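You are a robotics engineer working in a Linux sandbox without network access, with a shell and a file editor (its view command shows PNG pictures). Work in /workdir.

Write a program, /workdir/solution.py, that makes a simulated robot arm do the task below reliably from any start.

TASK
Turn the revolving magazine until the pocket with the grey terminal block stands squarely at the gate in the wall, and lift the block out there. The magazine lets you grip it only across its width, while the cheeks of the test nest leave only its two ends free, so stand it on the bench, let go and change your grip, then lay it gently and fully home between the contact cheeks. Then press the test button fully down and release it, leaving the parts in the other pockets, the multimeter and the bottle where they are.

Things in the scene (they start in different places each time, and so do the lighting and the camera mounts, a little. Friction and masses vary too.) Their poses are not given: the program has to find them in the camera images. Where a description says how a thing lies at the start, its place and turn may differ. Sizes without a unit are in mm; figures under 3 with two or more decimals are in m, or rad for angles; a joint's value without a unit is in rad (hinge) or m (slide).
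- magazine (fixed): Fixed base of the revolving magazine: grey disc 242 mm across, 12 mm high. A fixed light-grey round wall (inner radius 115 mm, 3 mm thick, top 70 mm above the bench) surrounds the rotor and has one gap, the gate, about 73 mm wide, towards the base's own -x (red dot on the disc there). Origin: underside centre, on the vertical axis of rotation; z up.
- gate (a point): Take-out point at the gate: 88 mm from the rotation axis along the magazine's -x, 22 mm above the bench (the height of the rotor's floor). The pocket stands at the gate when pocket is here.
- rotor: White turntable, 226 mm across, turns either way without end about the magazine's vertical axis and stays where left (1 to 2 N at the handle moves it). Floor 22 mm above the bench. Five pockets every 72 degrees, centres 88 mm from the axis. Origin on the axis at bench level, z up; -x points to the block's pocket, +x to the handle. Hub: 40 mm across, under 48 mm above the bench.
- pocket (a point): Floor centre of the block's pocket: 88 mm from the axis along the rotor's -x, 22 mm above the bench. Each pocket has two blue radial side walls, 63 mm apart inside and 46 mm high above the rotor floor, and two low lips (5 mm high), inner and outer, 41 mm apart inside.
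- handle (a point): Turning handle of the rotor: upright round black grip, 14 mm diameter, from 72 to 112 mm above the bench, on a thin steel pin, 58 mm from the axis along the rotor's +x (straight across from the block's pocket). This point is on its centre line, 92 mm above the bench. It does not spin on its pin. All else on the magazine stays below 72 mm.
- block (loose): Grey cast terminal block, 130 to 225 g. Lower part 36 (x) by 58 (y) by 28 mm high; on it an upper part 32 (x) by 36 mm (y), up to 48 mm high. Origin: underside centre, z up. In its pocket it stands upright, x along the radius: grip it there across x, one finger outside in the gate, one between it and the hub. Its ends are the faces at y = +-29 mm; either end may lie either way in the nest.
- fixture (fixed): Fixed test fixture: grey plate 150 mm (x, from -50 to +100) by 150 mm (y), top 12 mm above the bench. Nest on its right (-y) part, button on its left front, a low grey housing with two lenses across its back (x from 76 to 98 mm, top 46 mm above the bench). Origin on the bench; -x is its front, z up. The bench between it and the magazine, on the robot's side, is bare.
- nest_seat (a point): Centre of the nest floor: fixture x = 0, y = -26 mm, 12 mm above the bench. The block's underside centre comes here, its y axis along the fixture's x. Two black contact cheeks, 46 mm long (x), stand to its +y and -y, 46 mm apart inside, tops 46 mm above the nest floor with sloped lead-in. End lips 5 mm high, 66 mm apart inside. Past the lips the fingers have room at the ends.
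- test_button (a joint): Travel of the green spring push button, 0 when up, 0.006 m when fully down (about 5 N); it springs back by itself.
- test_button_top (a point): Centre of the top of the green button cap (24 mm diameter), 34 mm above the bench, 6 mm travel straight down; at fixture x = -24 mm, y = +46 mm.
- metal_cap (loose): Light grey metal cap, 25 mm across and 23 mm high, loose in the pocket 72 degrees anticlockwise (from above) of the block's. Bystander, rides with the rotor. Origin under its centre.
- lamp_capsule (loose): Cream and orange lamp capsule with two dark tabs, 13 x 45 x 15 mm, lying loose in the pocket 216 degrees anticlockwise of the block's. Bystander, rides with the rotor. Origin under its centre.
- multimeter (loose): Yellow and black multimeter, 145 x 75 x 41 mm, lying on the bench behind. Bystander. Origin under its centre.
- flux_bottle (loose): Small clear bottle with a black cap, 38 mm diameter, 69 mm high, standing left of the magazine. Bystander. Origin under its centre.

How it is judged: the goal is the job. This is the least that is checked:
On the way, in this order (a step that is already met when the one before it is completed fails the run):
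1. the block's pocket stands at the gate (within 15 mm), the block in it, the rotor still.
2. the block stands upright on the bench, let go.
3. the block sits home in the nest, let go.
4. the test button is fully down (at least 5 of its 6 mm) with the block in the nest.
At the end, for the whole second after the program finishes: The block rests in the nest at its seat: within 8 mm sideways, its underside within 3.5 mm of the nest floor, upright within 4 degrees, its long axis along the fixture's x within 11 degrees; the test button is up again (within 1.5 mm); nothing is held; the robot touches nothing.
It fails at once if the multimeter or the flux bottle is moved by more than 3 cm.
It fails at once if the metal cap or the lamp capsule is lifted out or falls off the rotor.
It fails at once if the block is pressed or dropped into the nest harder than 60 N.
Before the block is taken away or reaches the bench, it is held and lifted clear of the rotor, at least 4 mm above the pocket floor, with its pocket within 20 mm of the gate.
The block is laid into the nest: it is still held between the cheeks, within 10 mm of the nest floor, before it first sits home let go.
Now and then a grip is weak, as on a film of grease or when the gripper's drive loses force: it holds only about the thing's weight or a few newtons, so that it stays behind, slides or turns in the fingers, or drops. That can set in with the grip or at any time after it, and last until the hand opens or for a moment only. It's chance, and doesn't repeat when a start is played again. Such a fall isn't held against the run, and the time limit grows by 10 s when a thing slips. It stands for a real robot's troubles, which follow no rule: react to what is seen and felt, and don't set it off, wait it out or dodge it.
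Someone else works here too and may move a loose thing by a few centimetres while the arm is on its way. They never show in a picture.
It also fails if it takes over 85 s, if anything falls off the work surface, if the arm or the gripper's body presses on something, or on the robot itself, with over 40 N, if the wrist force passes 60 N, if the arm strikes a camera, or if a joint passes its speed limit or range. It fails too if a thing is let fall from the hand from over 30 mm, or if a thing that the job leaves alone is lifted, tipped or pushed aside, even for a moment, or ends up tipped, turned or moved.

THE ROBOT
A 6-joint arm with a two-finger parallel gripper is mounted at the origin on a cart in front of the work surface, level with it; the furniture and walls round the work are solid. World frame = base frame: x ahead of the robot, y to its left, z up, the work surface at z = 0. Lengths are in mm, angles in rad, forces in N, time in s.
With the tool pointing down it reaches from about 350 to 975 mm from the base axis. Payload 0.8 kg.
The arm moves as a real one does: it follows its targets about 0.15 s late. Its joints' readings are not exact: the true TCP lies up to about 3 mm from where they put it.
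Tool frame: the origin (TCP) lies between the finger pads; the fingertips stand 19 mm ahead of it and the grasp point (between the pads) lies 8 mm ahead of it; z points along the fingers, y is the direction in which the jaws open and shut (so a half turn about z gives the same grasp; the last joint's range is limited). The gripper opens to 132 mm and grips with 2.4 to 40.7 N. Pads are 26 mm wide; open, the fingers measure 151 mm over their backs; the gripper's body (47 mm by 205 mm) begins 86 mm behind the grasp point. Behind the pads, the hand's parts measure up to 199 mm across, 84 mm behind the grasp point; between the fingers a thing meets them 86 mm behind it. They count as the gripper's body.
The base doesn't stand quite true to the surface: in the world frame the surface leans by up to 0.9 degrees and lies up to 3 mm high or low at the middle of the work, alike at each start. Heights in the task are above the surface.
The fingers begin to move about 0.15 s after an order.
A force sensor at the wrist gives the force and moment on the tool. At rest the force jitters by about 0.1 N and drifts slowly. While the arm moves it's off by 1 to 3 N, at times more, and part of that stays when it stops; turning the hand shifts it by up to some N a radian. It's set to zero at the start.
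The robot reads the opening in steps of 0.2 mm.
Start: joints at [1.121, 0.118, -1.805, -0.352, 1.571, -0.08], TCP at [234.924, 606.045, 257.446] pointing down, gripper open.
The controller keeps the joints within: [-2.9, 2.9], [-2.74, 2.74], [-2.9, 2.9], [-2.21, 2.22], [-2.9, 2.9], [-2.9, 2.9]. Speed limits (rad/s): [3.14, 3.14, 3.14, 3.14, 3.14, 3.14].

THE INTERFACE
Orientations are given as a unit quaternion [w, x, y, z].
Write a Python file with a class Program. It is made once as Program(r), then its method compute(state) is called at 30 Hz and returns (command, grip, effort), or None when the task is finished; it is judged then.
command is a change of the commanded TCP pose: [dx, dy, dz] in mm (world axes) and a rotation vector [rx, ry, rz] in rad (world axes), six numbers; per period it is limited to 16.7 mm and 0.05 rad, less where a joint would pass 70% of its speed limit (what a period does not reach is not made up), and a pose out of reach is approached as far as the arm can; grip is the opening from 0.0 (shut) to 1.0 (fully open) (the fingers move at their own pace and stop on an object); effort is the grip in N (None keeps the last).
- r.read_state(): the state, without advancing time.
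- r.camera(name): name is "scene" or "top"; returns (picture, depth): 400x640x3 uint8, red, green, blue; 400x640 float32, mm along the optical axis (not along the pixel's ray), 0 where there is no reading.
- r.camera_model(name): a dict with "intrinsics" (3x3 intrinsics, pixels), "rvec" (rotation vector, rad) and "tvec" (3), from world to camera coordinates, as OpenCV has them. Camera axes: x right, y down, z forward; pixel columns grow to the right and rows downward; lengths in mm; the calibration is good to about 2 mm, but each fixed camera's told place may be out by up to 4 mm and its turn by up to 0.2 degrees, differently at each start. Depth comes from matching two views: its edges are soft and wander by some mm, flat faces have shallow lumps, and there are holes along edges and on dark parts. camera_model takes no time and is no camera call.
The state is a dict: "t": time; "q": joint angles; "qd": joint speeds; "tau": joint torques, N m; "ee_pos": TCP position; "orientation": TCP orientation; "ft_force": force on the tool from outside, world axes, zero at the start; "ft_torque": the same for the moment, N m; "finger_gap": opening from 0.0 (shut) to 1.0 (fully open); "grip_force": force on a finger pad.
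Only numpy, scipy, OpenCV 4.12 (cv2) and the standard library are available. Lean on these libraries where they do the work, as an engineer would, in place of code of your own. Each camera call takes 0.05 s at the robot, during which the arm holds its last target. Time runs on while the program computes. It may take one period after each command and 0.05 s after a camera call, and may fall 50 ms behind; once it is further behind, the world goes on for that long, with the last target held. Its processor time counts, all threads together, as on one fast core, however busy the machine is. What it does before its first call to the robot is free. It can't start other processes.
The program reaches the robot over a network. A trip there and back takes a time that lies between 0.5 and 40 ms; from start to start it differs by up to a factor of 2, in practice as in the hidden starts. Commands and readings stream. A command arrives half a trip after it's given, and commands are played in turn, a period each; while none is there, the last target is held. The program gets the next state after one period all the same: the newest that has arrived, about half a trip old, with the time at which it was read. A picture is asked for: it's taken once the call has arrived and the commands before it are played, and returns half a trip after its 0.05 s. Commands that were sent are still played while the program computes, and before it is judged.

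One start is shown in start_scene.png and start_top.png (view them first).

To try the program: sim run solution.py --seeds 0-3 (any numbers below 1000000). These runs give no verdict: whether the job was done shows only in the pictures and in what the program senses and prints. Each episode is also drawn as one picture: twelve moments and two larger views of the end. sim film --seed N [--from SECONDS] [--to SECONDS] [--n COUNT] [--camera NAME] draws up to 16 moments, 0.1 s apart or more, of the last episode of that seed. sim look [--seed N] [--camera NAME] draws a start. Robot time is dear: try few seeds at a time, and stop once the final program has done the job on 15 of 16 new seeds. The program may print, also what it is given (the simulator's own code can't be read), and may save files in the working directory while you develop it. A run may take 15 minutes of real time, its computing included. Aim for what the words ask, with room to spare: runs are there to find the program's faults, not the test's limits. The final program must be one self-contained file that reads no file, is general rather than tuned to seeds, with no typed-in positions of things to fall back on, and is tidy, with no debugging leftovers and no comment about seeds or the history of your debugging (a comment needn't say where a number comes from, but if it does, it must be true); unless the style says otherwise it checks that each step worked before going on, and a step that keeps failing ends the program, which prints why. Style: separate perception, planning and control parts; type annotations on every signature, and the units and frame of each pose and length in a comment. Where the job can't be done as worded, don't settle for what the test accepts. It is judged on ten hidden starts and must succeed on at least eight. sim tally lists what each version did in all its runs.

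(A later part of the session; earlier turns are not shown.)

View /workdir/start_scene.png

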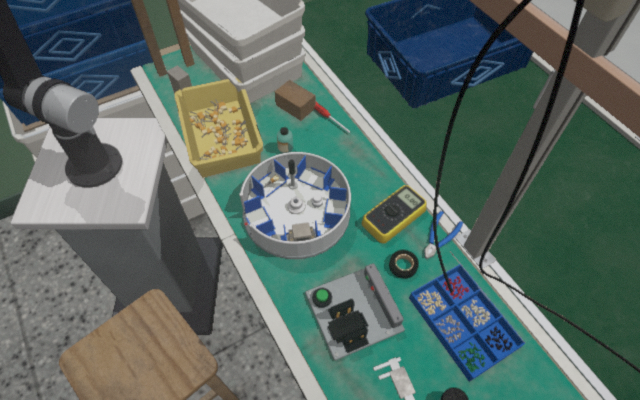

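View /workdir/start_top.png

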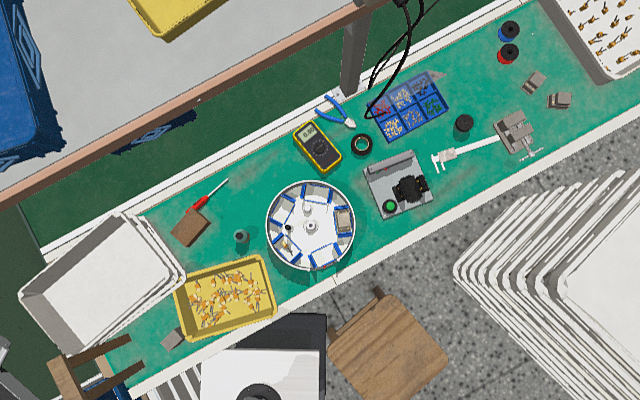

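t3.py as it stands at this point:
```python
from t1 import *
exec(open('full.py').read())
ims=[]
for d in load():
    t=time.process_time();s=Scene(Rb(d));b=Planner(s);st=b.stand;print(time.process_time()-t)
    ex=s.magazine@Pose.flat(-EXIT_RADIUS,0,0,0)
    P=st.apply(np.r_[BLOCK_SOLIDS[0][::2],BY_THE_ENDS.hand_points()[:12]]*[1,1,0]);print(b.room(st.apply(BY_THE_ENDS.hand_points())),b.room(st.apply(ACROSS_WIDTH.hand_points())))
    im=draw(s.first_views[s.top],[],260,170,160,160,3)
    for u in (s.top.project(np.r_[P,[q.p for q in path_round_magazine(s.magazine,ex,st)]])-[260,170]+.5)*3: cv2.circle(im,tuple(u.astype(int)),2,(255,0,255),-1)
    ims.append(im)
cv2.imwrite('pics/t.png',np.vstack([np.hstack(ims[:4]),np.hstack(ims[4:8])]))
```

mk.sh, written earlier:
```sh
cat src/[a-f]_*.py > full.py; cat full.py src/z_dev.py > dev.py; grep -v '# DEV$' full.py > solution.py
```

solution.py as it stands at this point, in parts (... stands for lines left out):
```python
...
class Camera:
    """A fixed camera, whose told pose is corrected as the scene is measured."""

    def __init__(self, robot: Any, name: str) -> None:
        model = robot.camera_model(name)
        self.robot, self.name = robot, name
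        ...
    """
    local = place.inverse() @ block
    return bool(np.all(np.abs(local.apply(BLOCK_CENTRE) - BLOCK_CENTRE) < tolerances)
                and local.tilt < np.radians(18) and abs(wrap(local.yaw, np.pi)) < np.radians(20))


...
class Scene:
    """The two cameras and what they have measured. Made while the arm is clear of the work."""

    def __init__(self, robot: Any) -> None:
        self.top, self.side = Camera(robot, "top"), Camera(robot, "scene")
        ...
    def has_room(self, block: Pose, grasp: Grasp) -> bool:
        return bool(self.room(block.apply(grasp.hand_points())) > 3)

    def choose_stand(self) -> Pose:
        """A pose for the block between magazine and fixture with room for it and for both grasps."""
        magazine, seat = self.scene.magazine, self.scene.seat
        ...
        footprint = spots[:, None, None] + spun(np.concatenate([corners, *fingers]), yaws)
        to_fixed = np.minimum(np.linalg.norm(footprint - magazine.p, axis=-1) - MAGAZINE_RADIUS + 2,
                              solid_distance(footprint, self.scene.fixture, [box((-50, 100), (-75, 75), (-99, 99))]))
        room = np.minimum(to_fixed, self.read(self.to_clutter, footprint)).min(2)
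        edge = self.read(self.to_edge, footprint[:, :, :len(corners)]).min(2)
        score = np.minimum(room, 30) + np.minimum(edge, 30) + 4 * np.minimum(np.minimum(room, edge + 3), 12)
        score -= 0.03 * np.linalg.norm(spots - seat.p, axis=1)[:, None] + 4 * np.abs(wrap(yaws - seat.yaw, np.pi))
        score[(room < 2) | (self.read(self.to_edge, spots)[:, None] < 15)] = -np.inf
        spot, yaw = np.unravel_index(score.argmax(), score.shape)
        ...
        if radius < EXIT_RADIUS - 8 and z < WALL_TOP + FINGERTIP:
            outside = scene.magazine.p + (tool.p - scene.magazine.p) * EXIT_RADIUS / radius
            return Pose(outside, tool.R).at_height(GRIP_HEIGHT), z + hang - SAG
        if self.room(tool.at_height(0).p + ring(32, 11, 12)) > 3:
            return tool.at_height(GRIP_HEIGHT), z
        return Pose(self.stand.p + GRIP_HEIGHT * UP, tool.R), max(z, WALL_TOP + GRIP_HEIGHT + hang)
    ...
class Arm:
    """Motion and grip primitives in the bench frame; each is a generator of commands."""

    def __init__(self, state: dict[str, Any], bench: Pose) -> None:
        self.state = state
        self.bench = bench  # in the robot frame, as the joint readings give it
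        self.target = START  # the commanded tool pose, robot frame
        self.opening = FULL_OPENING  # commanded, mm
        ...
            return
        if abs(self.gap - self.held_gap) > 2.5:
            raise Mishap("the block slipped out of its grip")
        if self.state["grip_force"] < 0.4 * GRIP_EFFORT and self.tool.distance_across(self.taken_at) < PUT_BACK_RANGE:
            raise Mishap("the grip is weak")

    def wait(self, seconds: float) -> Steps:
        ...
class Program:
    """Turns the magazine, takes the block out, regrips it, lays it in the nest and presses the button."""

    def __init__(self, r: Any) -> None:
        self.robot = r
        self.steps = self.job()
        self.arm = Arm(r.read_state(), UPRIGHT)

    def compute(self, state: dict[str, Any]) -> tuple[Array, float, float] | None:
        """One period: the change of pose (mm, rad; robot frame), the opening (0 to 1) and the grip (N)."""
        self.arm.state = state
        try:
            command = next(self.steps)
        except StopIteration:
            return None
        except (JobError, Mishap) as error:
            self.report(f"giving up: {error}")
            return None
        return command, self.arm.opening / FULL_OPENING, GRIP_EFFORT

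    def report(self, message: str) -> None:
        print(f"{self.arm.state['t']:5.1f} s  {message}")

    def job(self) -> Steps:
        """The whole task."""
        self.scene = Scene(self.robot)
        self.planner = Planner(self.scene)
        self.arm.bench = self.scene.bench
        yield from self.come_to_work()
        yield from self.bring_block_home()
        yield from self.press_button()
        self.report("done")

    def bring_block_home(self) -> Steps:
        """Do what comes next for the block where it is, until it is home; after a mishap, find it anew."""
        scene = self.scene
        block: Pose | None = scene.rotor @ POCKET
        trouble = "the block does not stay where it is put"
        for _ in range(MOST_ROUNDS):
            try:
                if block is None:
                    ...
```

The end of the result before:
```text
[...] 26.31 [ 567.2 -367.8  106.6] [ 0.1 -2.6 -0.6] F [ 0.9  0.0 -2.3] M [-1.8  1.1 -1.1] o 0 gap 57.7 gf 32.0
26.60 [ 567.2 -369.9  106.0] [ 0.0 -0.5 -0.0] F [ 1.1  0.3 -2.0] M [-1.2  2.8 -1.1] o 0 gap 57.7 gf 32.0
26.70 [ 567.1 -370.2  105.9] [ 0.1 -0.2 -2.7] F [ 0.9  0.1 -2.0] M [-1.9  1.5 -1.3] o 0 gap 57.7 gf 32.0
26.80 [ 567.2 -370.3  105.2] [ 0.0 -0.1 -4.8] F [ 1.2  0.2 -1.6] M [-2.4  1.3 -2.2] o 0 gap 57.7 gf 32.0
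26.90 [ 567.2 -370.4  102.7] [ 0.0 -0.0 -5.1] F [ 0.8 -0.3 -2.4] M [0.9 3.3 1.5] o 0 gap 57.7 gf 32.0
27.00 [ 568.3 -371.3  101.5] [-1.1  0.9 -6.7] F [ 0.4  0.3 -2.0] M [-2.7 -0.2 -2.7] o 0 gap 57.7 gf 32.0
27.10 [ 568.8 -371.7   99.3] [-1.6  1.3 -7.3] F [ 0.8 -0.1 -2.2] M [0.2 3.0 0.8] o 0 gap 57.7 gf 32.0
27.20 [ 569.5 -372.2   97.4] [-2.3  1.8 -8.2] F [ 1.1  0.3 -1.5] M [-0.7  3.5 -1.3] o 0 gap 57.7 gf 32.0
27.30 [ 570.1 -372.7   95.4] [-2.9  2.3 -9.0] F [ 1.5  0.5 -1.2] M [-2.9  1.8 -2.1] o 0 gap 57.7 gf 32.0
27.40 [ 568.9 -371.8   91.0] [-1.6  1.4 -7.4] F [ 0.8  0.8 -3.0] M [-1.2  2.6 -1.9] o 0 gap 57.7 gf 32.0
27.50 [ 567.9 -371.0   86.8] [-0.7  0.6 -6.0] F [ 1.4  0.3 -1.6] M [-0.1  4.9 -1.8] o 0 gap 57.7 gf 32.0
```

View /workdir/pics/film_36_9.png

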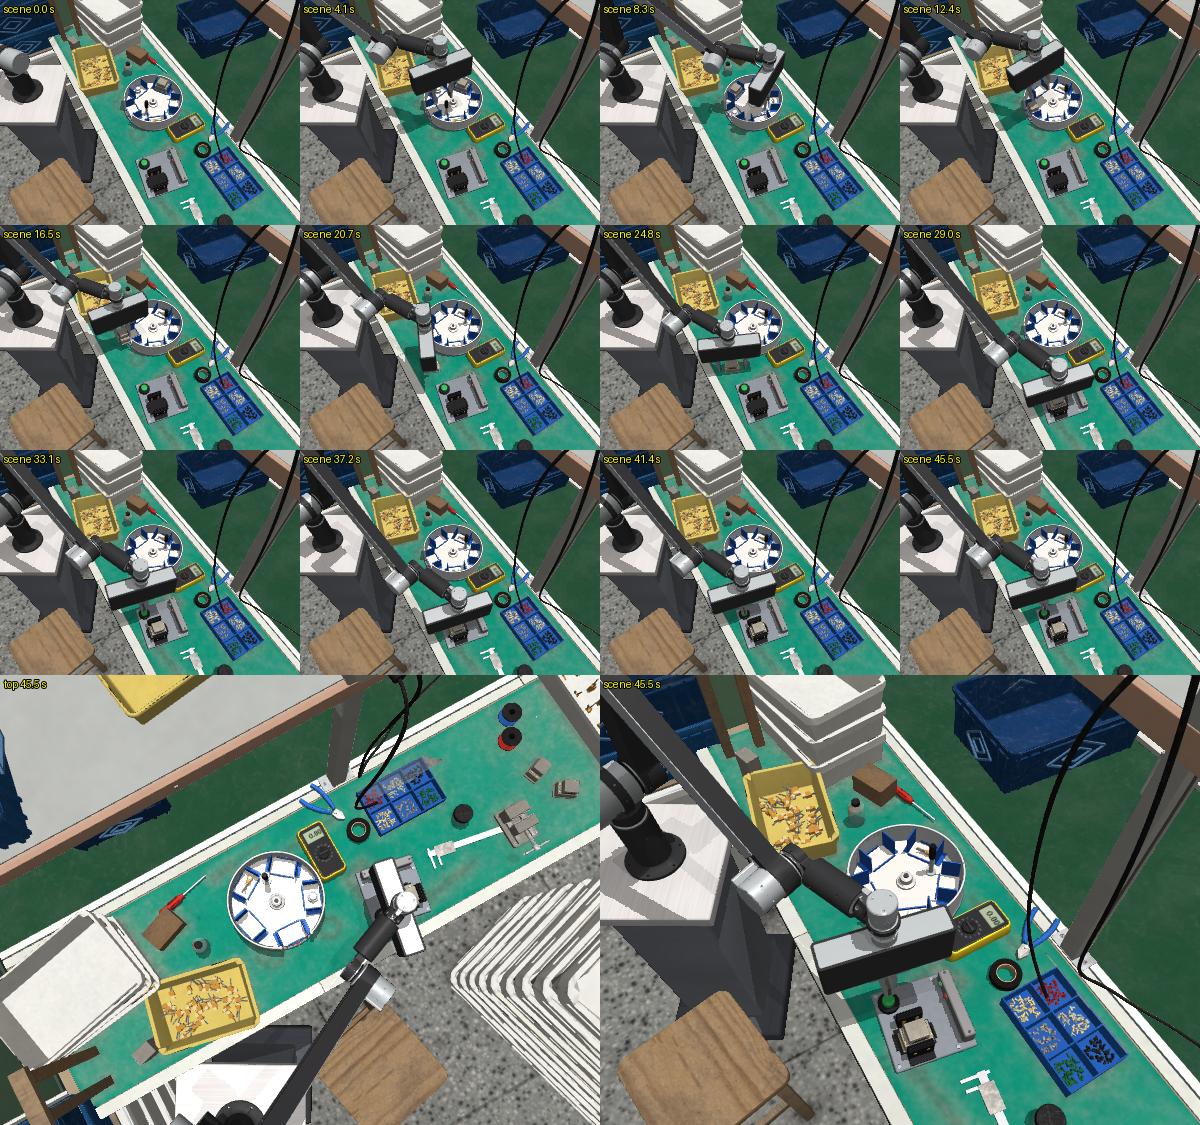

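```bash
cd /workdir; python3 - <<'E'
s=open('src/e_ctl.py').read()
s=s.replace('''        if self.state["grip_force"] < 0.4 * GRIP_EFFORT and self.tool.distance_across(self.taken_at) < PUT_BACK_RANGE:
            raise Mishap("the grip is weak")''','''        if self.state["grip_force"] < 0.4 * GRIP_EFFORT and (
                self.tool.distance_across(self.taken_at) < PUT_BACK_RANGE or self.over_bare_bench(self.tool)):
            raise Mishap("the grip is weak")  # elsewhere, carrying on is the quickest way to a support''')
s=s.replace('''    def __init__(self, state: dict[str, Any], bench: Pose) -> None:
        self.state = state
''','''    def __init__(self, state: dict[str, Any], bench: Pose, over_bare_bench: Callable[[Pose], bool]) -> None:
        self.state = state
        self.over_bare_bench = over_bare_bench  # whether a held thing could be put down under a tool pose
''')
open('src/e_ctl.py','w').write(s)
s=open('src/d_plan.py').read()
s=s.replace("if self.room(tool.at_height(0).p + ring(32, 11, 12)) > 3:","if self.over_bare_bench(tool, 32.0):")
s=s.replace('''    def choose_stand(''','''    def over_bare_bench(self, tool: Pose, radius: float = 42.0) -> bool:
        """Whether the mat under the tool is free within radius (mm)."""
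        below = tool.at_height(0).p
        return bool(self.room(below + ring(radius, 11, 12)) > 3 and self.read(self.to_edge, below[None])[0] > 5)

    def choose_stand(''')
s=s.replace('''        room = np.minimum(to_fixed, self.read(self.to_clutter, footprint)).min(2)
''','''        to_loose = self.read(self.to_clutter, footprint).min(2)
        room = np.minimum(to_fixed.min(2), to_loose)
''').replace('''        score -= 0.03''','''        score += 0.4 * np.minimum(to_loose, 60)  # someone may move those things
        score -= 0.03''')
open('src/d_plan.py','w').write(s)
s=open('src/f_job.py').read()
s=s.replace('''        self.robot = r
        self.steps = self.job()
        self.arm = Arm(r.read_state(), UPRIGHT)
''','''        self.robot = r
        self.state = r.read_state()
        self.arm: Arm | None = None
        self.steps = self.job()
''')
a=s.index("    def __init__(self, r");b=s.index("    def bring_block_home")
s=s[:a]+'''    def __init__(self, r: Any) -> None:
        self.steps: Steps | None = None
        try:
            self.scene = Scene(r)
            self.planner = Planner(self.scene)
        except JobError as error:
            print(f"giving up: {error}")
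            return
        self.arm = Arm(r.read_state(), self.scene.bench, self.planner.over_bare_bench)
        self.steps = self.job()

    def compute(self, state: dict[str, Any]) -> tuple[Array, float, float] | None:
        """One period: the change of pose (mm, rad; robot frame), the opening (0 to 1) and the grip (N)."""
        if self.steps is None:
            return None
        self.arm.state = state
        try:
            command = next(self.steps)
        except StopIteration:
            return None
        except (JobError, Mishap) as error:
            self.report(f"giving up: {error}")
            return None
        return command, self.arm.opening / FULL_OPENING, GRIP_EFFORT

    def report(self, message: str) -> None:
        print(f"{self.arm.state['t']:5.1f} s  {message}")

    def job(self) -> Steps:
        """The whole task."""
        yield from self.come_to_work()
        yield from self.bring_block_home()
        yield from self.press_button()
        self.report("done")

'''+s[b:]
open('src/f_job.py','w').write(s)
s=open('src/c_scene.py').read()
s=s.replace("local.tilt < np.radians(18)","local.tilt < np.radians(20)")
open('src/c_scene.py','w').write(s)
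E
sh mk.sh; cat solution.py | sed -n '395,$p' | head -420; awk 'length>120{print FILENAME": "FNR}' solution.py
```

```bash
cd /workdir; sed -n '/^LOOKOUT/,$p' solution.py; python3 t3.py | grep stand
```

```text
    blue = np.clip(view.excess(BLUE, RED) - view.excess(GREEN, RED).clip(0), 0, None) / (view.image[..., BLUE] + 20)
    angles = guess + np.arange(-span, span, np.radians(0.4))
    score = view.sample(np.minimum(blue, 0.3), axis + spun(parts, angles)).mean(1)
    return float(angles[ndimage.gaussian_filter1d(score, 2.0, mode="nearest").argmax()])


def locate_rotor(top: View, axis: Array) -> float | None:
    """The rotor's yaw (rad): the pockets give it to a fifth of a turn, handle and block the rest.

    None if these two are not seen.
    """
    options = rotor_yaw(top, axis, 0.0, np.radians(40)) + np.arange(5) * 2 * np.pi / 5
    marks = np.r_[POCKET.p + grid((-8, 0, 8), (-10, 0, 10), [BLOCK_HEIGHT]),
                  HANDLE + grid((-3, 0, 3), (-3, 0, 3), [15])]
    raised = np.mean(top.heights(axis + spun(marks, options)) > 58, axis=1)
    return float(wrap(options[raised.argmax()])) if raised.max() > 0.4 else None


def locate_fixture_roughly(top: View) -> Pose:
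    """The fixture's pose from its green button and the heights round it."""
    green = (top.excess(GREEN, BLUE) > 0.3 * top.image[..., GREEN]) & (top.greenness() > 35)
    count, labels, stats, _ = cv2.connectedComponentsWithStats(green.astype(np.uint8))
    model = np.r_[grid(np.linspace(-40, 65, 6), (20,), [12]), grid(np.linspace(10, 65, 4), (40, 65), [12]),
                  grid((45, 65), (-65, -40, -10), [12]), grid((87,), np.linspace(-55, 55, 9), [46]),
                  grid((-15, 0, 15), (2, -54), [52])]
    angles = np.radians(np.arange(0.0, 360.0, 2.0))
    best, best_error = None, 9.0
    for label in range(1, count):
        if not 20 < stats[label, cv2.CC_STAT_AREA] < 200:
            continue
        points = top.cloud(labels == label)
        if len(points) < 10 or abs(np.median(points[:, 2]) - BUTTON[2]) > 12:
            continue
        button = points.mean(0) * [1, 1, 0]
        heights = top.heights(button + spun(model - BUTTON * [1, 1, 0], angles))
        errors = np.nan_to_num(np.abs(heights - model[:, 2]), nan=10.0).clip(0, 25).mean(1)
        if errors.min() < best_error:
            best_error = errors.min()
            best = Pose.flat(*button, angles[errors.argmin()]) @ Pose.flat(-BUTTON[0], -BUTTON[1], 0, 0)
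    if best is None:
        raise JobError("the test fixture is not found")
    return best


def locate_fixture(view: View, guess: Pose) -> Pose:
    """The fixture's pose from the outline of its plate."""
    covers = [guess.apply(solid) for solid in (HOUSING, box((-25, 25), (-70, -49), (12, CHEEK_TOP)))]
    pose, support = fit_outline(view, view.greenness(), guess, [PLATE], FLAT, covers)
    if support < 0.4:
        raise JobError(f"the {view.camera.name} camera does not find the fixture")
    return pose


@dataclass(frozen=True)
class Hand:
    """Where the hand is: its tool pose and its opening (mm)."""

    tool: Pose
    gap: float

    def solids(self) -> list[Array]:
        """Body and fingers (mm, tool frame)."""
        return [HAND_BODY, *finger_solids(self.gap)]

    def covers(self) -> list[Array]:
        """Body and fingers (mm, bench frame)."""
        return [self.tool.apply(solid) for solid in self.solids()]


def locate_hand(views: Sequence[View], tool: Pose) -> Array | None:
    """How far (mm) the hand truly is from the tool pose, by triangulating the light face on its back.

    None if a view does not show that face well.
    """
    wrist = tool.apply(np.r_[ring(45, HAND_BACK, 16), ring(45, HAND_BACK - 130, 16)])
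    matrix, vector = np.zeros((3, 3)), np.zeros(3)
    for view in views:
        seen, support = fit_outline(view, view.darkness(), tool, [HAND_LID], FLAT[:2], [wrist], (5, 2, 1.5))
        if support < 0.45:
            return None
        centre = seen.apply([0, 0, HAND_BACK])
        ray = (centre - view.camera.pose.p) / np.linalg.norm(centre - view.camera.pose.p)
        across = (np.eye(3) - np.outer(ray, ray)) * (4.0 if view.camera.name == "top" else 1.0)
        matrix, vector = matrix + across, vector + across @ centre
    return np.linalg.solve(matrix, vector) - tool.apply([0, 0, HAND_BACK])


POOR_FIT = 0.4  # misfit from which on a fitted block is not believed


def thinned(points: Array, count: int) -> Array:
    """At most count of the points, evenly picked."""
    return points[::len(points) // count + 1]


def off_block(points: Array, pose: Pose) -> Array:
    """Distance (mm) of depth points from a block at pose; soft depth makes it look a little smaller."""
    return solid_distance(points, pose, BLOCK_SOLIDS) + 1.5


def resting_poses(points: Array) -> list[Pose]:
    """Guesses for a block among the points (mm): on each kind of face, at several yaws."""
    middle, top = np.median(points, 0), np.percentile(points[:, 2], 90)
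    guesses = []
    for attitude, yaws in ((UPRIGHT, 3), (UPSIDE_DOWN, 3), (ON_SIDE, 6), (ON_END, 6)):
        centred = attitude @ Pose(-BLOCK_CENTRE, np.eye(3))
        z = top - centred.apply(np.concatenate(BLOCK_SOLIDS))[:, 2].max()
        guesses += [Pose.flat(middle[0], middle[1], z, i * np.pi / 3) @ centred for i in range(yaws)]
    return guesses


def lies_at(block: Pose, place: Pose, tolerances: Sequence[float]) -> bool:
    """Whether the block lies about as the place does, either way round.

    Its centre may be off by the tolerances (mm) along the place's x, y and z.
    """
    local = place.inverse() @ block
    return bool(np.all(np.abs(local.apply(BLOCK_CENTRE) - BLOCK_CENTRE) < tolerances)
                and local.tilt < np.radians(20) and abs(wrap(local.yaw, np.pi)) < np.radians(20))


def clusters(points: Array, least: int) -> list[Array]:
    """The groups of at least so many points (mm) that hang together seen from above."""
    if len(points) < least:
        return []
    cells = ((points[:, :2] - points[:, :2].min(0)) / 5.0).astype(int)
    counts = np.zeros(cells.max(0) + 1)
    np.add.at(counts, tuple(cells.T), 1)
    labels = ndimage.label(ndimage.binary_dilation(counts > 1))[0][tuple(cells.T)]
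    return [points[labels == label] for label in range(1, labels.max() + 1) if np.sum(labels == label) >= least]


class Scene:
    """The two cameras and what they have measured. Made while the arm is clear of the work."""

    def __init__(self, robot: Any) -> None:
        self.top, self.side = Camera(robot, "top"), Camera(robot, "scene")
        top, side = self.top.take(3), self.side.take(3)
        self.first_views = {self.top: top, self.side: side}
        middle = locate_rotor_roughly(top)
        surfaces = [fit_surface(view, middle) for view in (top, side)]
        for view, surface in zip((top, side), surfaces):
            view.camera.pose = surface.inverse() @ view.camera.pose
        self.bench = Pose(np.mean([surface.p for surface in surfaces], 0),  # in the robot frame
                          Rotation.from_matrix([surface.R for surface in surfaces]).mean().as_matrix())

        axis = locate_magazine(top, Pose.flat(*middle, 0.0)).p
        self.magazine = locate_magazine(top, Pose.flat(*axis, wrap(locate_gate(top, axis))))
        self.magazine = Pose.flat(*self.magazine.p, wrap(locate_gate(top, self.magazine.p)))
        yaw = locate_rotor(top, self.magazine.p)
        if yaw is None:
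            raise JobError("the block and the handle are not seen on the rotor")
        self.rotor = Pose.flat(*self.magazine.p, yaw)
        self.fixture = locate_fixture(top, locate_fixture_roughly(top))
        self.seat = self.fixture @ SEAT

        # The side camera is brought to agree with the top one on the two fixed things.
        mismatch = [self.magazine.p - locate_magazine(side, self.magazine).p,
                    self.fixture.p - locate_fixture(side, self.fixture).p]
        self.side.pose = self.side.pose.moved(np.average(mismatch, 0, weights=(1, 2)))

    def hand_error(self, tool: Pose) -> Array | None:
        """The true place of the hand less the place (mm) that its readings give; None if not seen."""
        return locate_hand([self.top.take(1), self.side.take(1)], tool)

    def update_rotor(self, expected: float) -> None:
        """Measure the rotor's yaw, which is within half a pocket's pitch of expected (rad)."""
        yaw = rotor_yaw(self.side.take(1), self.magazine.p, expected, np.radians(30))
        self.rotor = Pose.flat(*self.magazine.p, yaw)

    def find_rotor(self) -> None:
        """Measure the rotor's yaw with the arm clear of it."""
        yaw = locate_rotor(self.top.take(2), self.magazine.p)
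        self.update_rotor(self.rotor.yaw if yaw is None else yaw)

    def gate_error(self) -> float:
        """The turn (rad) that would bring the block's pocket to the gate."""
        return float(wrap(self.magazine.yaw - self.rotor.yaw))

    def loose_points(self, view: View, around: Array, radius: float, hand: Hand) -> Array:
        """Points (mm) within radius (mm) of a spot that may be the block: new since the start, or at the gate."""
        nearby = view.region(around * [1, 1, 0] + np.r_[ring(radius, 0, 12), ring(radius, 135, 12)])
        smooth = np.hypot(*np.gradient(view.depth)) < 7
        nearby &= smooth & (view.excess(BLUE, RED) < 35)
        points = view.cloud(nearby)
        new = ~(view.depth > self.first_views[view.camera].depth - 7)[nearby & np.isfinite(view.depth)]
        x, y, z = self.rotor.inverse().apply(points).T
        at_gate = (x < -60) & (np.abs(y) < 28) & (z > ROTOR_FLOOR + 9)
        keep = np.where(np.hypot(x, y) < MAGAZINE_RADIUS + 3, at_gate, new & (z > 6)) & (z < 135)
        keep &= np.linalg.norm((points - around)[:, :2], axis=1) < radius
        return points[keep & (solid_distance(points, hand.tool, hand.solids()) > 7)]

    def clearance(self, points: Array) -> Array:
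        """Signed distance (mm) from points (..., 3; mm) to the bench, the fixture and the magazine."""
        local = self.magazine.inverse().apply(points)
        drum = np.maximum(np.hypot(local[..., 0], local[..., 1]) - MAGAZINE_RADIUS + 2, local[..., 2] - WALL_TOP)
        passage = np.minimum(box_distance(local, box((-200, -25), (-31.5, 31.5), (ROTOR_FLOOR, 200))),
                             box_distance(local, box((-200, -107), (-36, 36), (12, 200))))
        handle = solid_distance(points, self.rotor, [box((51, 65), (-7, 7), (0, HANDLE_TOP))])
        return np.min([points[..., 2], np.maximum(drum, -passage), handle,
                       solid_distance(points, self.fixture, FIXTURE_SOLIDS)], axis=0)

    def fit_block(self, views: Sequence[View], points: Array, guesses: Sequence[Pose],
                  freedoms: Array) -> tuple[Pose, float]:
        """The best block pose fitted to the points (mm) from the guesses, and its misfit (0 is ideal).

        The misfit counts points off the block, and parts of it in space seen empty or known to be solid.
        """
        few = thinned(points, 300)
        fits = [adjust(guess, freedoms, lambda pose: off_block(few, pose) / 3.0) for guess in guesses]
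        misfits = []
        for pose in fits:
            body = pose.apply(BLOCK_FILLING)
            in_the_open = np.mean([view.heights(body) < body[:, 2] - 6 for view in views])
            buried = np.mean(self.clearance(body) < -1)
            misfits.append(np.mean(np.abs(off_block(points, pose)).clip(0, 8) / 8) + in_the_open + buried)
        return fits[int(np.argmin(misfits))], float(min(misfits))

    def standing_block(self, expected: Pose, hand: Hand) -> Pose | None:
        """The block upright on the bench within some centimetres of expected, by the side camera; or None."""
        view = self.side.take(3)
        groups = clusters(self.loose_points(view, expected.p, 100.0, hand), 120)
        if not groups:
            return None
        points = max(groups, key=lambda group: np.sum(np.abs(group[:, 2] - BLOCK_HEIGHT) < 4))
        middle = np.median(points[points[:, 2] > np.median(points[:, 2])], 0)
        guesses = [Pose.flat(middle[0], middle[1], 0, expected.yaw + turn) for turn in (0, -1, 1)]
        pose, misfit = self.fit_block([view], points, guesses, FLAT)
        covers = hand.covers() + [self.fixture.apply(solid) for solid in FIXTURE_SOLIDS]
        pose, support = fit_outline(view, view.greenness(), pose, BLOCK_SOLIDS, FLAT, covers, (2.5, 1.5),
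                                    lambda trial: off_block(thinned(points, 200), trial) / 10.0)
        return pose if misfit < POOR_FIT and support > 0.25 else None

    def block_near(self, expected: Pose, hand: Hand) -> Pose | None:
        """The block close to the expected pose, to some 4 mm, by the side camera; or None."""
        view = self.side.take(3)
        points = self.loose_points(view, expected.p, 50.0, hand)
        if len(points) < 120:
            return None
        pose, misfit = self.fit_block([view], points, [expected], FREE)
        return pose if misfit < POOR_FIT else None

    def search_block(self, last_seen: Array, hand: Hand) -> Pose | None:
        """The block in any attitude, by both cameras, preferring what is near last_seen (mm); or None."""
        views = [self.top.take(3), self.side.take(3)]
        points = np.concatenate([self.loose_points(view, last_seen, 220.0, hand) for view in views])
        groups = sorted(clusters(points, 120), key=lambda group: np.linalg.norm(group.mean(0) - last_seen))
        for group in groups[:3]:
            homes = [home for home in (self.seat, self.rotor @ POCKET) if np.hypot(*(group.mean(0) - home.p)[:2]) < 30]
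            pose, misfit = self.fit_block(views, group, resting_poses(group), FREE)
            if homes:
                at_home, home_misfit = self.fit_block(views, group, homes, FREE)
                if home_misfit < misfit + 0.03:
                    pose, misfit = at_home, home_misfit
            if misfit < POOR_FIT:
                return pose
        return None


# ======================================================================================
# Planning
# ======================================================================================

POINTING_DOWN = Pose.turned((np.pi, 0, 0))
HALF_TURN = Pose.turned((0, 0, np.pi))
WRIST_RANGE = 2.7  # rad either way that the last joint is allowed
ARM_SIDE_OFFSET = 52.0  # mm by which the TCP lies left of the plane of the first joint
CLEAR_HEIGHT = HANDLE_TOP + FINGERTIP + 12  # mm, TCP height that passes over all of the work
EXIT_RADIUS = 160.0  # mm from the magazine's axis at which block and fingers are past its wall
GREATEST_LEAN = np.radians(52)  # of the tool from the vertical


@dataclass(frozen=True)
class Grasp:
    """A way to hold the block."""

    tool: Pose  # in the block's frame
    width: float  # mm between the pads when holding
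    opening: float  # mm between the pads when approaching

    def hand_points(self) -> Array:
        """Points (mm, block frame) on the open fingers and on the body of the hand."""
        inner, sides = self.opening / 2, np.array([[1, 1, 1], [1, -1, 1]])[:, None]
        finger = np.r_[grid((-13, 0, 13), (inner, inner + FINGER_THICKNESS), (FINGERTIP, 5)),
                       grid((-13, 0, 13), (inner, inner + 17), (-15, -35, -55))]
        body = grid((-24, 24), np.linspace(0, 103, 6), (-76, -120, HAND_BACK))
        return self.tool.apply((np.r_[finger, body] * sides).reshape(-1, 3))


GRIP_HEIGHT = 11 + FINGERTIP  # mm, TCP over the block's underside: the tips stay above all lips
SAG = 18.0  # mm that the block can slide down in the fingers before it leaves the pads
ACROSS_WIDTH = Grasp(Pose.flat(0, 0, GRIP_HEIGHT, np.pi / 2) @ POINTING_DOWN, BLOCK_WIDTH, 62.0)
BY_THE_ENDS = Grasp(Pose.flat(0, 0, GRIP_HEIGHT, 0.0) @ POINTING_DOWN, BLOCK_LENGTH, 86.0)


def leaning_grasps(degrees: Sequence[float]) -> list[Grasp]:
    """Grasps across the block's width, length and height, swung about the jaws' line by each angle (degrees)."""
    jaws = [(Pose(18 * UP, ACROSS_WIDTH.tool.R), BLOCK_WIDTH), (Pose(18 * UP, BY_THE_ENDS.tool.R), BLOCK_LENGTH),
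            (Pose(BLOCK_HEIGHT / 2 * UP, ON_END.R), BLOCK_HEIGHT)]
    return [Grasp(centre @ Pose.turned((0, np.radians(angle), 0)) @ Pose(-depth * UP, np.eye(3)), width, width + 22)
            for centre, width in jaws for angle in degrees for depth in (12, 17)]


def tool_down(point: Array, yaw: float) -> Pose:
    """The tool pointing down with its TCP at point (mm) and its x axis at yaw (rad)."""
    return Pose.flat(*point, yaw) @ POINTING_DOWN


def wrist_angle(tool: Pose) -> float:
    """The last joint's angle (rad) for a tool that points about downward."""
    heading = np.arctan2(tool.p[1], tool.p[0]) - np.arcsin(ARM_SIDE_OFFSET / np.hypot(*tool.p[:2]))
    return float(wrap(heading - tool.yaw))


def wrist_excess(path: Sequence[Pose]) -> float:
    """By how much (rad) a path of tool poses takes the last joint out of its range."""
    return max(np.abs(np.unwrap([wrist_angle(tool) for tool in path])).max() - WRIST_RANGE, 0.0)


def pick_wrist(path: Sequence[Pose], now: Pose) -> list[Pose]:
    """The tool path or its half-turned twin: the one within the wrist's range that starts nearer."""
    return min([list(path), [tool @ HALF_TURN for tool in path]],
               key=lambda option: abs(wrist_angle(option[0]) - wrist_angle(now)) + 100 * wrist_excess(option))


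def swung(pose: Pose, axis: Array, angle: float) -> Pose:
    """The pose carried by angle (rad) round the vertical line through axis (mm)."""
    return Pose.flat(*axis, angle) @ pose.moved(-axis)


def nearer_way_round(block: Pose, like: Pose) -> Pose:
    """The block pose or its half-turned twin, whichever is turned more like the other pose."""
    return max(block, block @ HALF_TURN, key=lambda pose: np.trace(pose.R.T @ like.R))


def flat_on_bench(block: Pose) -> Pose:
    """The pose upright on the bench that is nearest to a roughly measured one."""
    return Pose.flat(*block.apply(BLOCK_CENTRE)[:2], 0.0, block.yaw)


def plan_stroke(rotor: Pose, turn: float, now: Pose) -> tuple[Pose, float]:
    """The tool pose on the handle, jaws opening along its way, and how much of turn (rad) the wrist allows."""
    while True:
        on_handle = tool_down(rotor.apply(HANDLE + 12 * UP), rotor.yaw)
        path = pick_wrist([swung(on_handle, rotor.p, angle) for angle in np.linspace(0, turn, 8)], now)
        if wrist_excess(path) == 0 or abs(turn) < 1:
            return path[0], turn
        turn *= 0.6


def path_round_magazine(magazine: Pose, start: Pose, end: Pose) -> list[Pose]:
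    """Block poses from start to end that keep their distance from the magazine's axis."""
    (x0, y0, _), (x1, y1, _) = start.p - magazine.p, end.p - magazine.p
    first = np.array([np.hypot(x0, y0), np.arctan2(y0, x0), start.p[2], start.yaw])
    last = np.array([np.hypot(x1, y1), np.arctan2(y1, x1), end.p[2], end.yaw])
    last[1::2] = first[1::2] + wrap(last[1::2] - first[1::2])
    return [Pose.flat(magazine.p[0] + radius * np.cos(bearing), magazine.p[1] + radius * np.sin(bearing), z, yaw)
            for radius, bearing, z, yaw in np.linspace(first, last, 20)]


class Planner:
    """Chooses places and grasps by the room that the first top view shows on the bench."""

    CELL = 2.0  # mm, of the maps
    CLUTTER_HEIGHT = 72.0  # mm, taken for every loose thing on the bench

    def __init__(self, scene: Scene) -> None:
        self.scene = scene
        view = scene.first_views[scene.top]
        steps = np.arange(-320, 321, self.CELL)
        cells = grid(steps, steps, [0]).reshape(len(steps), -1, 3) + (scene.magazine.p + scene.fixture.p) / 2
        self.corner = cells[0, 0]
        fixed = scene.clearance(cells + 11 * UP) < 10.9
        fixed = ndimage.binary_dilation(fixed, iterations=2)
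        raised = ndimage.median_filter(np.nan_to_num(view.heights(cells)), 3) > 10
        mat = ndimage.binary_closing(view.sample(view.greenness(), cells) > 10, iterations=3)
        self.to_clutter = ndimage.distance_transform_edt(~ndimage.binary_opening(raised & ~fixed)) * self.CELL
        self.to_edge = ndimage.distance_transform_edt(mat | fixed) * self.CELL
        self.stand = self.choose_stand()

    def read(self, distances: Array, points: Array) -> Array:
        """One of the distance maps (mm) under the points (..., 3; mm)."""
        return sample_pixels(distances, ((points - self.corner) / self.CELL)[..., 1::-1])

    def room(self, points: Array) -> Array:
        """Least distance (mm) from each set of points (..., N, 3; mm) to anything that stands on the bench."""
        clutter = np.maximum(self.read(self.to_clutter, points), points[..., 2] - self.CLUTTER_HEIGHT)
        return np.minimum(self.scene.clearance(points), clutter).min(-1)

    def has_room(self, block: Pose, grasp: Grasp) -> bool:
        return bool(self.room(block.apply(grasp.hand_points())) > 3)

    def over_bare_bench(self, tool: Pose, radius: float = 42.0) -> bool:
        """Whether the mat under the tool is free within radius (mm)."""
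        below = tool.at_height(0).p
        return bool(self.room(below + ring(radius, 11, 12)) > 3 and self.read(self.to_edge, below[None])[0] > 5)

    def choose_stand(self) -> Pose:
        """A pose for the block between magazine and fixture with room for it and for both grasps."""
        magazine, seat = self.scene.magazine, self.scene.seat
        towards = magazine.inverse().apply(self.scene.fixture.apply(BUTTON))
        bearings = magazine.yaw + np.linspace(0.0, np.arctan2(-towards[1], -towards[0]), 36)
        spots = magazine.p + spun(grid(-np.arange(EXIT_RADIUS, 230, 4), [0], [0]), bearings).reshape(-1, 3)
        yaws = magazine.yaw + np.radians(np.arange(-20, 121, 10))
        corners = BLOCK_SOLIDS[0][::2]
        fingers = grid((-44, 44), (-13, 0, 13), [0]), grid((-13, 0, 13), (-57, 57), [0])  # their backs, when open
        footprint = spots[:, None, None] + spun(np.concatenate([corners, *fingers]), yaws)
        to_fixed = np.minimum(np.linalg.norm(footprint - magazine.p, axis=-1) - MAGAZINE_RADIUS + 2,
                              solid_distance(footprint, self.scene.fixture, [box((-50, 100), (-75, 75), (-99, 99))]))
        to_loose = self.read(self.to_clutter, footprint).min(2)
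        room = np.minimum(to_fixed.min(2), to_loose)
        edge = self.read(self.to_edge, footprint[:, :, :len(corners)]).min(2)
        score = np.minimum(room, 30) + np.minimum(edge, 30) + 4 * np.minimum(np.minimum(room, edge + 3), 12)
        score += 0.4 * np.minimum(to_loose, 60)  # someone may move those things
        score -= 0.03 * np.linalg.norm(spots - seat.p, axis=1)[:, None] + 4 * np.abs(wrap(yaws - seat.yaw, np.pi))
        score[(room < 2) | (self.read(self.to_edge, spots)[:, None] < 15)] = -np.inf
        spot, yaw = np.unravel_index(score.argmax(), score.shape)
        if np.isinf(score[spot, yaw]):
            raise JobError("there is no room on the bench to stand the block")
        return Pose.flat(*spots[spot], yaws[yaw])
solution.py: 867
solution.py: 972
solution.py: 1026
solution.py: 1125
solution.py: 1300
```

```text
LOOKOUT = tool_down(np.array([440.0, 160.0, 272.0]), -0.3)  # high on the left, out of both cameras' way
SQUARE = np.radians(2.5)  # the pocket counts as squarely at the gate within this
MOST_TRIES = 3
MOST_ROUNDS = 10


class Program:
    """Turns the magazine, takes the block out, regrips it, lays it in the nest and presses the button."""

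    def __init__(self, r: Any) -> None:
        self.steps: Steps | None = None
        try:
            self.scene = Scene(r)
            self.planner = Planner(self.scene)
        except JobError as error:
            print(f"giving up: {error}")
            return
        self.arm = Arm(r.read_state(), self.scene.bench, self.planner.over_bare_bench)
        self.steps = self.job()

    def compute(self, state: dict[str, Any]) -> tuple[Array, float, float] | None:
        """One period: the change of pose (mm, rad; robot frame), the opening (0 to 1) and the grip (N)."""
        if self.steps is None:
            return None
        self.arm.state = state
        try:
            command = next(self.steps)
        except StopIteration:
            return None
        except (JobError, Mishap) as error:
            self.report(f"giving up: {error}")
            return None
        return command, self.arm.opening / FULL_OPENING, GRIP_EFFORT

    def report(self, message: str) -> None:
        print(f"{self.arm.state['t']:5.1f} s  {message}")

    def job(self) -> Steps:
        """The whole task."""
        yield from self.come_to_work()
        yield from self.bring_block_home()
        yield from self.press_button()
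        self.report("done")

    def bring_block_home(self) -> Steps:
        """Do what comes next for the block where it is, until it is home; after a mishap, find it anew."""
        scene = self.scene
        block: Pose | None = scene.rotor @ POCKET
        trouble = "the block does not stay where it is put"
        for _ in range(MOST_ROUNDS):
            try:
                if block is None:
                    block = yield from self.search()
                if lies_at(block, scene.rotor @ POCKET.moved(np.array([-10.0, 0.0, 0.0])), (18.0, 10.0, 10.0)):
                    block = yield from self.take_out(block)
                elif lies_at(block, scene.seat, (10.0, 12.0, 8.0)):
                    return (yield from self.seat_again())
                elif block.tilt < np.radians(15) and block.p[2] < 6 and self.planner.has_room(flat_on_bench(block), BY_THE_ENDS):
                    if (yield from self.carry_to_nest(flat_on_bench(block))):
                        return
                    block = scene.seat
                else:
                    block = yield from self.rescue(block)
            except Mishap as mishap:
                trouble, block = str(mishap), None
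                self.report(trouble)
                yield from self.let_go()
        raise JobError(f"too many tries, last because {trouble}")

    def calibrate(self) -> Steps:
        """Bring the arm's readings to agree with the cameras; returns whether the hand was seen."""
        yield from self.arm.settle()
        error = self.scene.hand_error(self.arm.tool)
        if error is None or np.linalg.norm(error) > 20:
            return False
        self.arm.correct(error)
        return True

    def come_to_work(self) -> Steps:
        """Travel to the magazine and show the hand to the cameras there."""
        self.arm.opening = 50.0
        spot = self.scene.magazine.apply([-70, -30, CLEAR_HEIGHT + 10])
        for path in ([LOOKOUT, tool_down(spot, -1.0)], [tool_down(spot, -1.5)], [tool_down(spot, 0.5)]):
            yield from self.arm.follow(path)
            if (yield from self.calibrate()):
                return
        raise JobError("the cameras do not find the hand")

    def turn_rotor(self) -> Steps:
        """One stroke: take the handle loosely between the pads and carry it round towards its goal."""
        arm, scene = self.arm, self.scene
        on_handle, turn = plan_stroke(scene.rotor, scene.gate_error(), arm.goal)
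        arm.opening = 50.0
        yield from arm.move(on_handle.at_height(CLEAR_HEIGHT))
        yield from arm.settle(3.0)
        yield from arm.move(on_handle, CAREFUL)
        yield from arm.settle(2.0)
        yield from arm.set_opening(HANDLE_DIAMETER + 0.8)
        yield from arm.crank(scene.rotor.p, turn)
        yield from arm.set_opening(46.0)
        yield from arm.rise(CLEAR_HEIGHT)
        scene.update_rotor(scene.rotor.yaw + turn)

    def take_out(self, block: Pose) -> Steps:
        """Turn the pocket to the gate, lift the block out through it and stand it on the bench.

        Returns the block's pose there.
        """
        arm, scene, stand = self.arm, self.scene, self.planner.stand
        shift = (scene.rotor @ POCKET).inverse().apply(block.apply(BLOCK_CENTRE))[0]
        in_pocket = POCKET if shift > -5 else POCKET.moved(np.array([shift, 0, LIP_HEIGHT / 2]))  # up on the outer lip
        for _ in range(MOST_TRIES + 1):
            if abs(scene.gate_error()) > SQUARE:
                yield from self.turn_rotor()
            if abs(scene.gate_error()) > SQUARE:
                continue
            tool, _ = pick_wrist([scene.rotor @ in_pocket @ ACROSS_WIDTH.tool, stand @ ACROSS_WIDTH.tool], arm.goal)
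            arm.opening = ACROSS_WIDTH.opening
            yield from arm.move(tool.at_height(CLEAR_HEIGHT))
            yield from arm.settle(3.0)
            held = (scene.rotor @ in_pocket).inverse() @ tool
            scene.update_rotor(scene.rotor.yaw)
            if abs(scene.gate_error()) <= SQUARE:
                break
        else:
            raise JobError("the pocket does not come to stand at the gate")
        self.report("the pocket stands at the gate")

        block = scene.rotor @ in_pocket
        yield from arm.move(block @ held, CAREFUL)
        yield from arm.settle()
        yield from arm.grip(BLOCK_WIDTH)
        lifted = block.at_height(ROTOR_FLOOR + LIP_HEIGHT + 13)
        outside = swung(scene.rotor @ Pose.flat(-EXIT_RADIUS, 0, lifted.p[2], 0), scene.rotor.p, scene.gate_error() / 2)
        yield from arm.move(lifted @ held, CAREFUL)
        yield from arm.settle(4.0)
        yield from arm.move(outside @ held, 120.0)
        path = path_round_magazine(scene.magazine, outside, stand.at_height(SAG + 3))
        yield from arm.follow([pose @ held for pose in path], CARRY)
        yield from self.set_down(stand @ held, ACROSS_WIDTH)
        self.report("the block is set on the bench")
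        return stand

    def set_down(self, tool: Pose, grasp: Grasp) -> Steps:
        """From just above the tool pose, lower the block until it touches, let go and withdraw."""
        yield from self.arm.settle(3.0)
        early = yield from self.arm.feel_down(tool.p[2], 6.0)
        yield from self.arm.set_opening(grasp.width + 20)
        yield from self.arm.back_off(75.0)

    def look_at_standing_block(self, block: Pose) -> Steps:
        """Go over the block and follow it until it is seen where it is expected; returns its pose."""
        arm = self.arm
        for attempt in range(MOST_TRIES):
            z = CLEAR_HEIGHT if arm.goal.distance_across(block) > 60 else WALL_TOP + FINGERTIP + 16
            yield from arm.move(self.planner.viewing_pose(block, arm.goal, z))
            if attempt == 0:
                yield from self.calibrate()
            yield from arm.settle(2.0)
            seen = self.scene.standing_block(block, arm.hand)
            if seen is None:
                raise Mishap("the block does not stand where it was")
            before, block = block, nearer_way_round(seen, block)
            if not self.planner.has_room(block, BY_THE_ENDS):
                raise Mishap("the block has come too close to something")
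            if block.distance_across(before) < 10 and abs(wrap(block.yaw - before.yaw)) < 0.25:
                return block
        raise Mishap("the block keeps moving")

    def carry_to_nest(self, block: Pose) -> Steps:
        """Take the standing block by its ends and lay it in the nest; returns whether it felt home."""
        arm, scene = self.arm, self.scene
        arm.opening = BY_THE_ENDS.opening
        block = yield from self.look_at_standing_block(block)
        self.report("the block stands on the bench")
        seat = nearer_way_round(scene.seat, block)
        take, put = pick_wrist([block @ BY_THE_ENDS.tool, seat @ BY_THE_ENDS.tool], arm.goal)
        if abs(wrap(take.yaw - arm.goal.yaw)) > 0.3:
            yield from arm.move(take.at_height(max(arm.goal.p[2] - 40, WALL_TOP + FINGERTIP + 12)))
        yield from arm.move(take.moved((BLOCK_HEIGHT + 5) * UP))
        yield from arm.move(take, CAREFUL)
        yield from arm.settle()
        yield from arm.grip(BLOCK_LENGTH)

        height = take.p[2] + CHEEK_TOP + SAG
        yield from arm.rise(height, CARRY)
        yield from arm.move(put.at_height(height), CARRY)
        yield from arm.settle(3.0)
        expected = arm.tool @ take.inverse() @ block
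        seen = scene.block_near(expected, arm.hand)
        if seen is None or not lies_at(seen, expected, (6.5, 8.0, SAG)):
            raise Mishap("the block does not hang squarely in the hand")
        return (yield from self.lay_in_nest(put.p[2]))

    def lay_in_nest(self, home: float) -> Steps:
        """Lower the held block to the TCP height home (mm) and let go; returns whether it touched there."""
        arm = self.arm
        yield from arm.settle(2.5)
        early = yield from arm.feel_down(home)
        if early is not None and early > SAG:
            raise Mishap("the block does not go in between the cheeks")
        yield from arm.set_opening(BLOCK_LENGTH + 22)
        yield from arm.rise(CHEEK_TOP + 20 + FINGERTIP)
        arm.opening = 0.0
        yield from arm.move(self.over_button().at_height(arm.goal.p[2]))
        yield from arm.settle(3.0)
        seen = self.scene.block_near(self.scene.seat, arm.hand)
        if seen is None or not lies_at(seen, self.scene.seat, (10.0, 10.0, 6.0)):
            raise Mishap("the block is not seen in the nest")
        felt_home = early is not None and abs(early) < LIP_HEIGHT / 2
        self.report("the block is home" if felt_home else "the block is in the nest, but did not feel home")
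        return felt_home

    def seat_again(self) -> Steps:
        """Take a block that is in the nest but may not be home, lift it over the lips and lay it down anew."""
        arm = self.arm
        tool, = pick_wrist([self.scene.seat @ BY_THE_ENDS.tool], arm.goal)
        arm.opening = BY_THE_ENDS.opening
        yield from arm.move(tool.at_height(min(arm.goal.p[2], CLEAR_HEIGHT)))
        yield from arm.set_opening(BY_THE_ENDS.opening)
        yield from arm.settle(3.0)
        yield from arm.move(tool, CAREFUL)
        yield from arm.settle()
        yield from arm.grip(BLOCK_LENGTH)
        yield from arm.rise(tool.p[2] + LIP_HEIGHT + 3, CAREFUL)
        if not (yield from self.lay_in_nest(tool.p[2])):
            raise Mishap("the block does not go fully home")

    def rescue(self, block: Pose) -> Steps:
        """Bring a block that has fallen over, or is hemmed in, to the stand; returns its pose if upright."""
        arm = self.arm
        grasp, place = self.planner.rescue(block)
        self.report("setting the block upright" if place.tilt < 0.1 else "moving the block to where it can be set upright")
        take, put = pick_wrist([block @ grasp.tool, place @ grasp.tool], arm.goal)
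        ready = take @ Pose(-50 * UP, np.eye(3))
        arm.opening = grasp.opening
        yield from arm.move(ready.at_height(max(ready.p[2], CLEAR_HEIGHT + 10)))
        yield from arm.move(ready)
        yield from arm.settle(3.0)
        yield from arm.move(take, CAREFUL)
        yield from arm.settle()
        yield from arm.grip(grasp.width)
        height = max(take.p[2] + 20, WALL_TOP + 50)
        yield from arm.rise(height, CARRY)
        yield from arm.move(put.at_height(height), CARRY)
        yield from arm.move(put.moved((SAG + 3) * UP), CARRY)
        yield from self.set_down(put, grasp)
        yield from arm.rise(WALL_TOP + FINGERTIP + 20)
        return place if place.tilt < 0.1 else None

    def let_go(self) -> Steps:
        """After a mishap: put down whatever is still held where it can rest, open, and rise."""
        arm = self.arm
        as_gripped = arm.held_gap is not None and abs(arm.gap - arm.held_gap) < 2.5
        yield from arm.halt()
        if not as_gripped:
            yield from arm.wait(0.3)
        if arm.opening == 0 and arm.gap > 10:
            hang = SAG if as_gripped else 2 * SAG
            rest, z = self.planner.refuge(arm.goal, arm.taken_at, hang)
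            try:
                yield from arm.rise(z, CARRY)
                if arm.goal.distance_across(rest) > 5:
                    yield from arm.move(rest.at_height(z), CARRY)
                if z > rest.p[2] + hang:
                    yield from arm.move(rest.moved(hang * UP), CARRY)
                    yield from arm.wait(0.15)
                yield from arm.feel_down(rest.p[2], 0.5)
            except Mishap:
                yield from arm.halt()
            yield from arm.set_opening(arm.gap + 20)
        if np.pi - arm.goal.tilt > 0.1:
            yield from arm.back_off(40.0)
        yield from arm.rise(CLEAR_HEIGHT + 10)

    def search(self) -> Steps:
        """Move out of the cameras' way and find the block; returns its pose."""
        arm, scene = self.arm, self.scene
        last_seen = arm.goal.p * [1, 1, 0]
        yield from arm.move(pick_wrist([LOOKOUT], arm.goal)[0])
        yield from arm.settle(4.0)
        scene.find_rotor()
        for _ in range(MOST_TRIES):
            block = scene.search_block(last_seen, arm.hand)
            if block is not None:
                return block
            yield from arm.wait(0.3)
        raise JobError("the block is nowhere to be seen")

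    def over_button(self) -> Pose:
        """The tool pose, turned as now, in which the fingertips just touch the button."""
        return Pose(self.scene.fixture.apply(BUTTON + FINGERTIP * UP), self.arm.goal.R)

    def press_button(self) -> Steps:
        """Press with the shut fingers until the button is felt to be on its stop, and release it."""
        arm = self.arm
        touching = self.over_button()
        yield from arm.set_opening(0.0)
        for _ in range(MOST_TRIES):
            yield from arm.move(touching.moved(6 * UP), CAREFUL)
            yield from arm.settle()
            early = yield from arm.feel_down(touching.p[2] - BUTTON_TRAVEL, 6.0, 8.5, 2 * BUTTON_TRAVEL)
            yield from arm.wait(0.3)
            yield from arm.rise(touching.p[2] + 45)
            yield from arm.settle(4.0)
            if early is not None and early < BUTTON_TRAVEL / 2:
                self.report("the button was fully down")
                return
        raise JobError("the button does not go fully down")
stand [ 426.3 -261.9    0. ] 24.485058754527813 9.07694514485263 8.256234267215731
stand [ 415.  -180.3    0. ] 120.6836078772633 30.702358628049097 28.8029140399251
stand [ 448.8 -219.8    0. ] 94.99511901915658 29.169268968050233 31.360807997260647
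stand [ 428.9 -219.3    0. ] 27.79307637823343 25.03874785599396 28.459955846196415
stand [ 496.4 -235.5    0. ] 104.19817252463386 30.33532761783829 68.88003886495605
stand [ 441.9 -290.4    0. ] 27.33608892969972 7.4228550799406605 7.1773344807905115
stand [ 422.  -186.8    0. ] 106.89860045439517 33.72269185864934 31.529338405300937
stand [ 493.7 -256.4    0. ] 112.24242789631292 30.06893586747833 55.07634668206805
```

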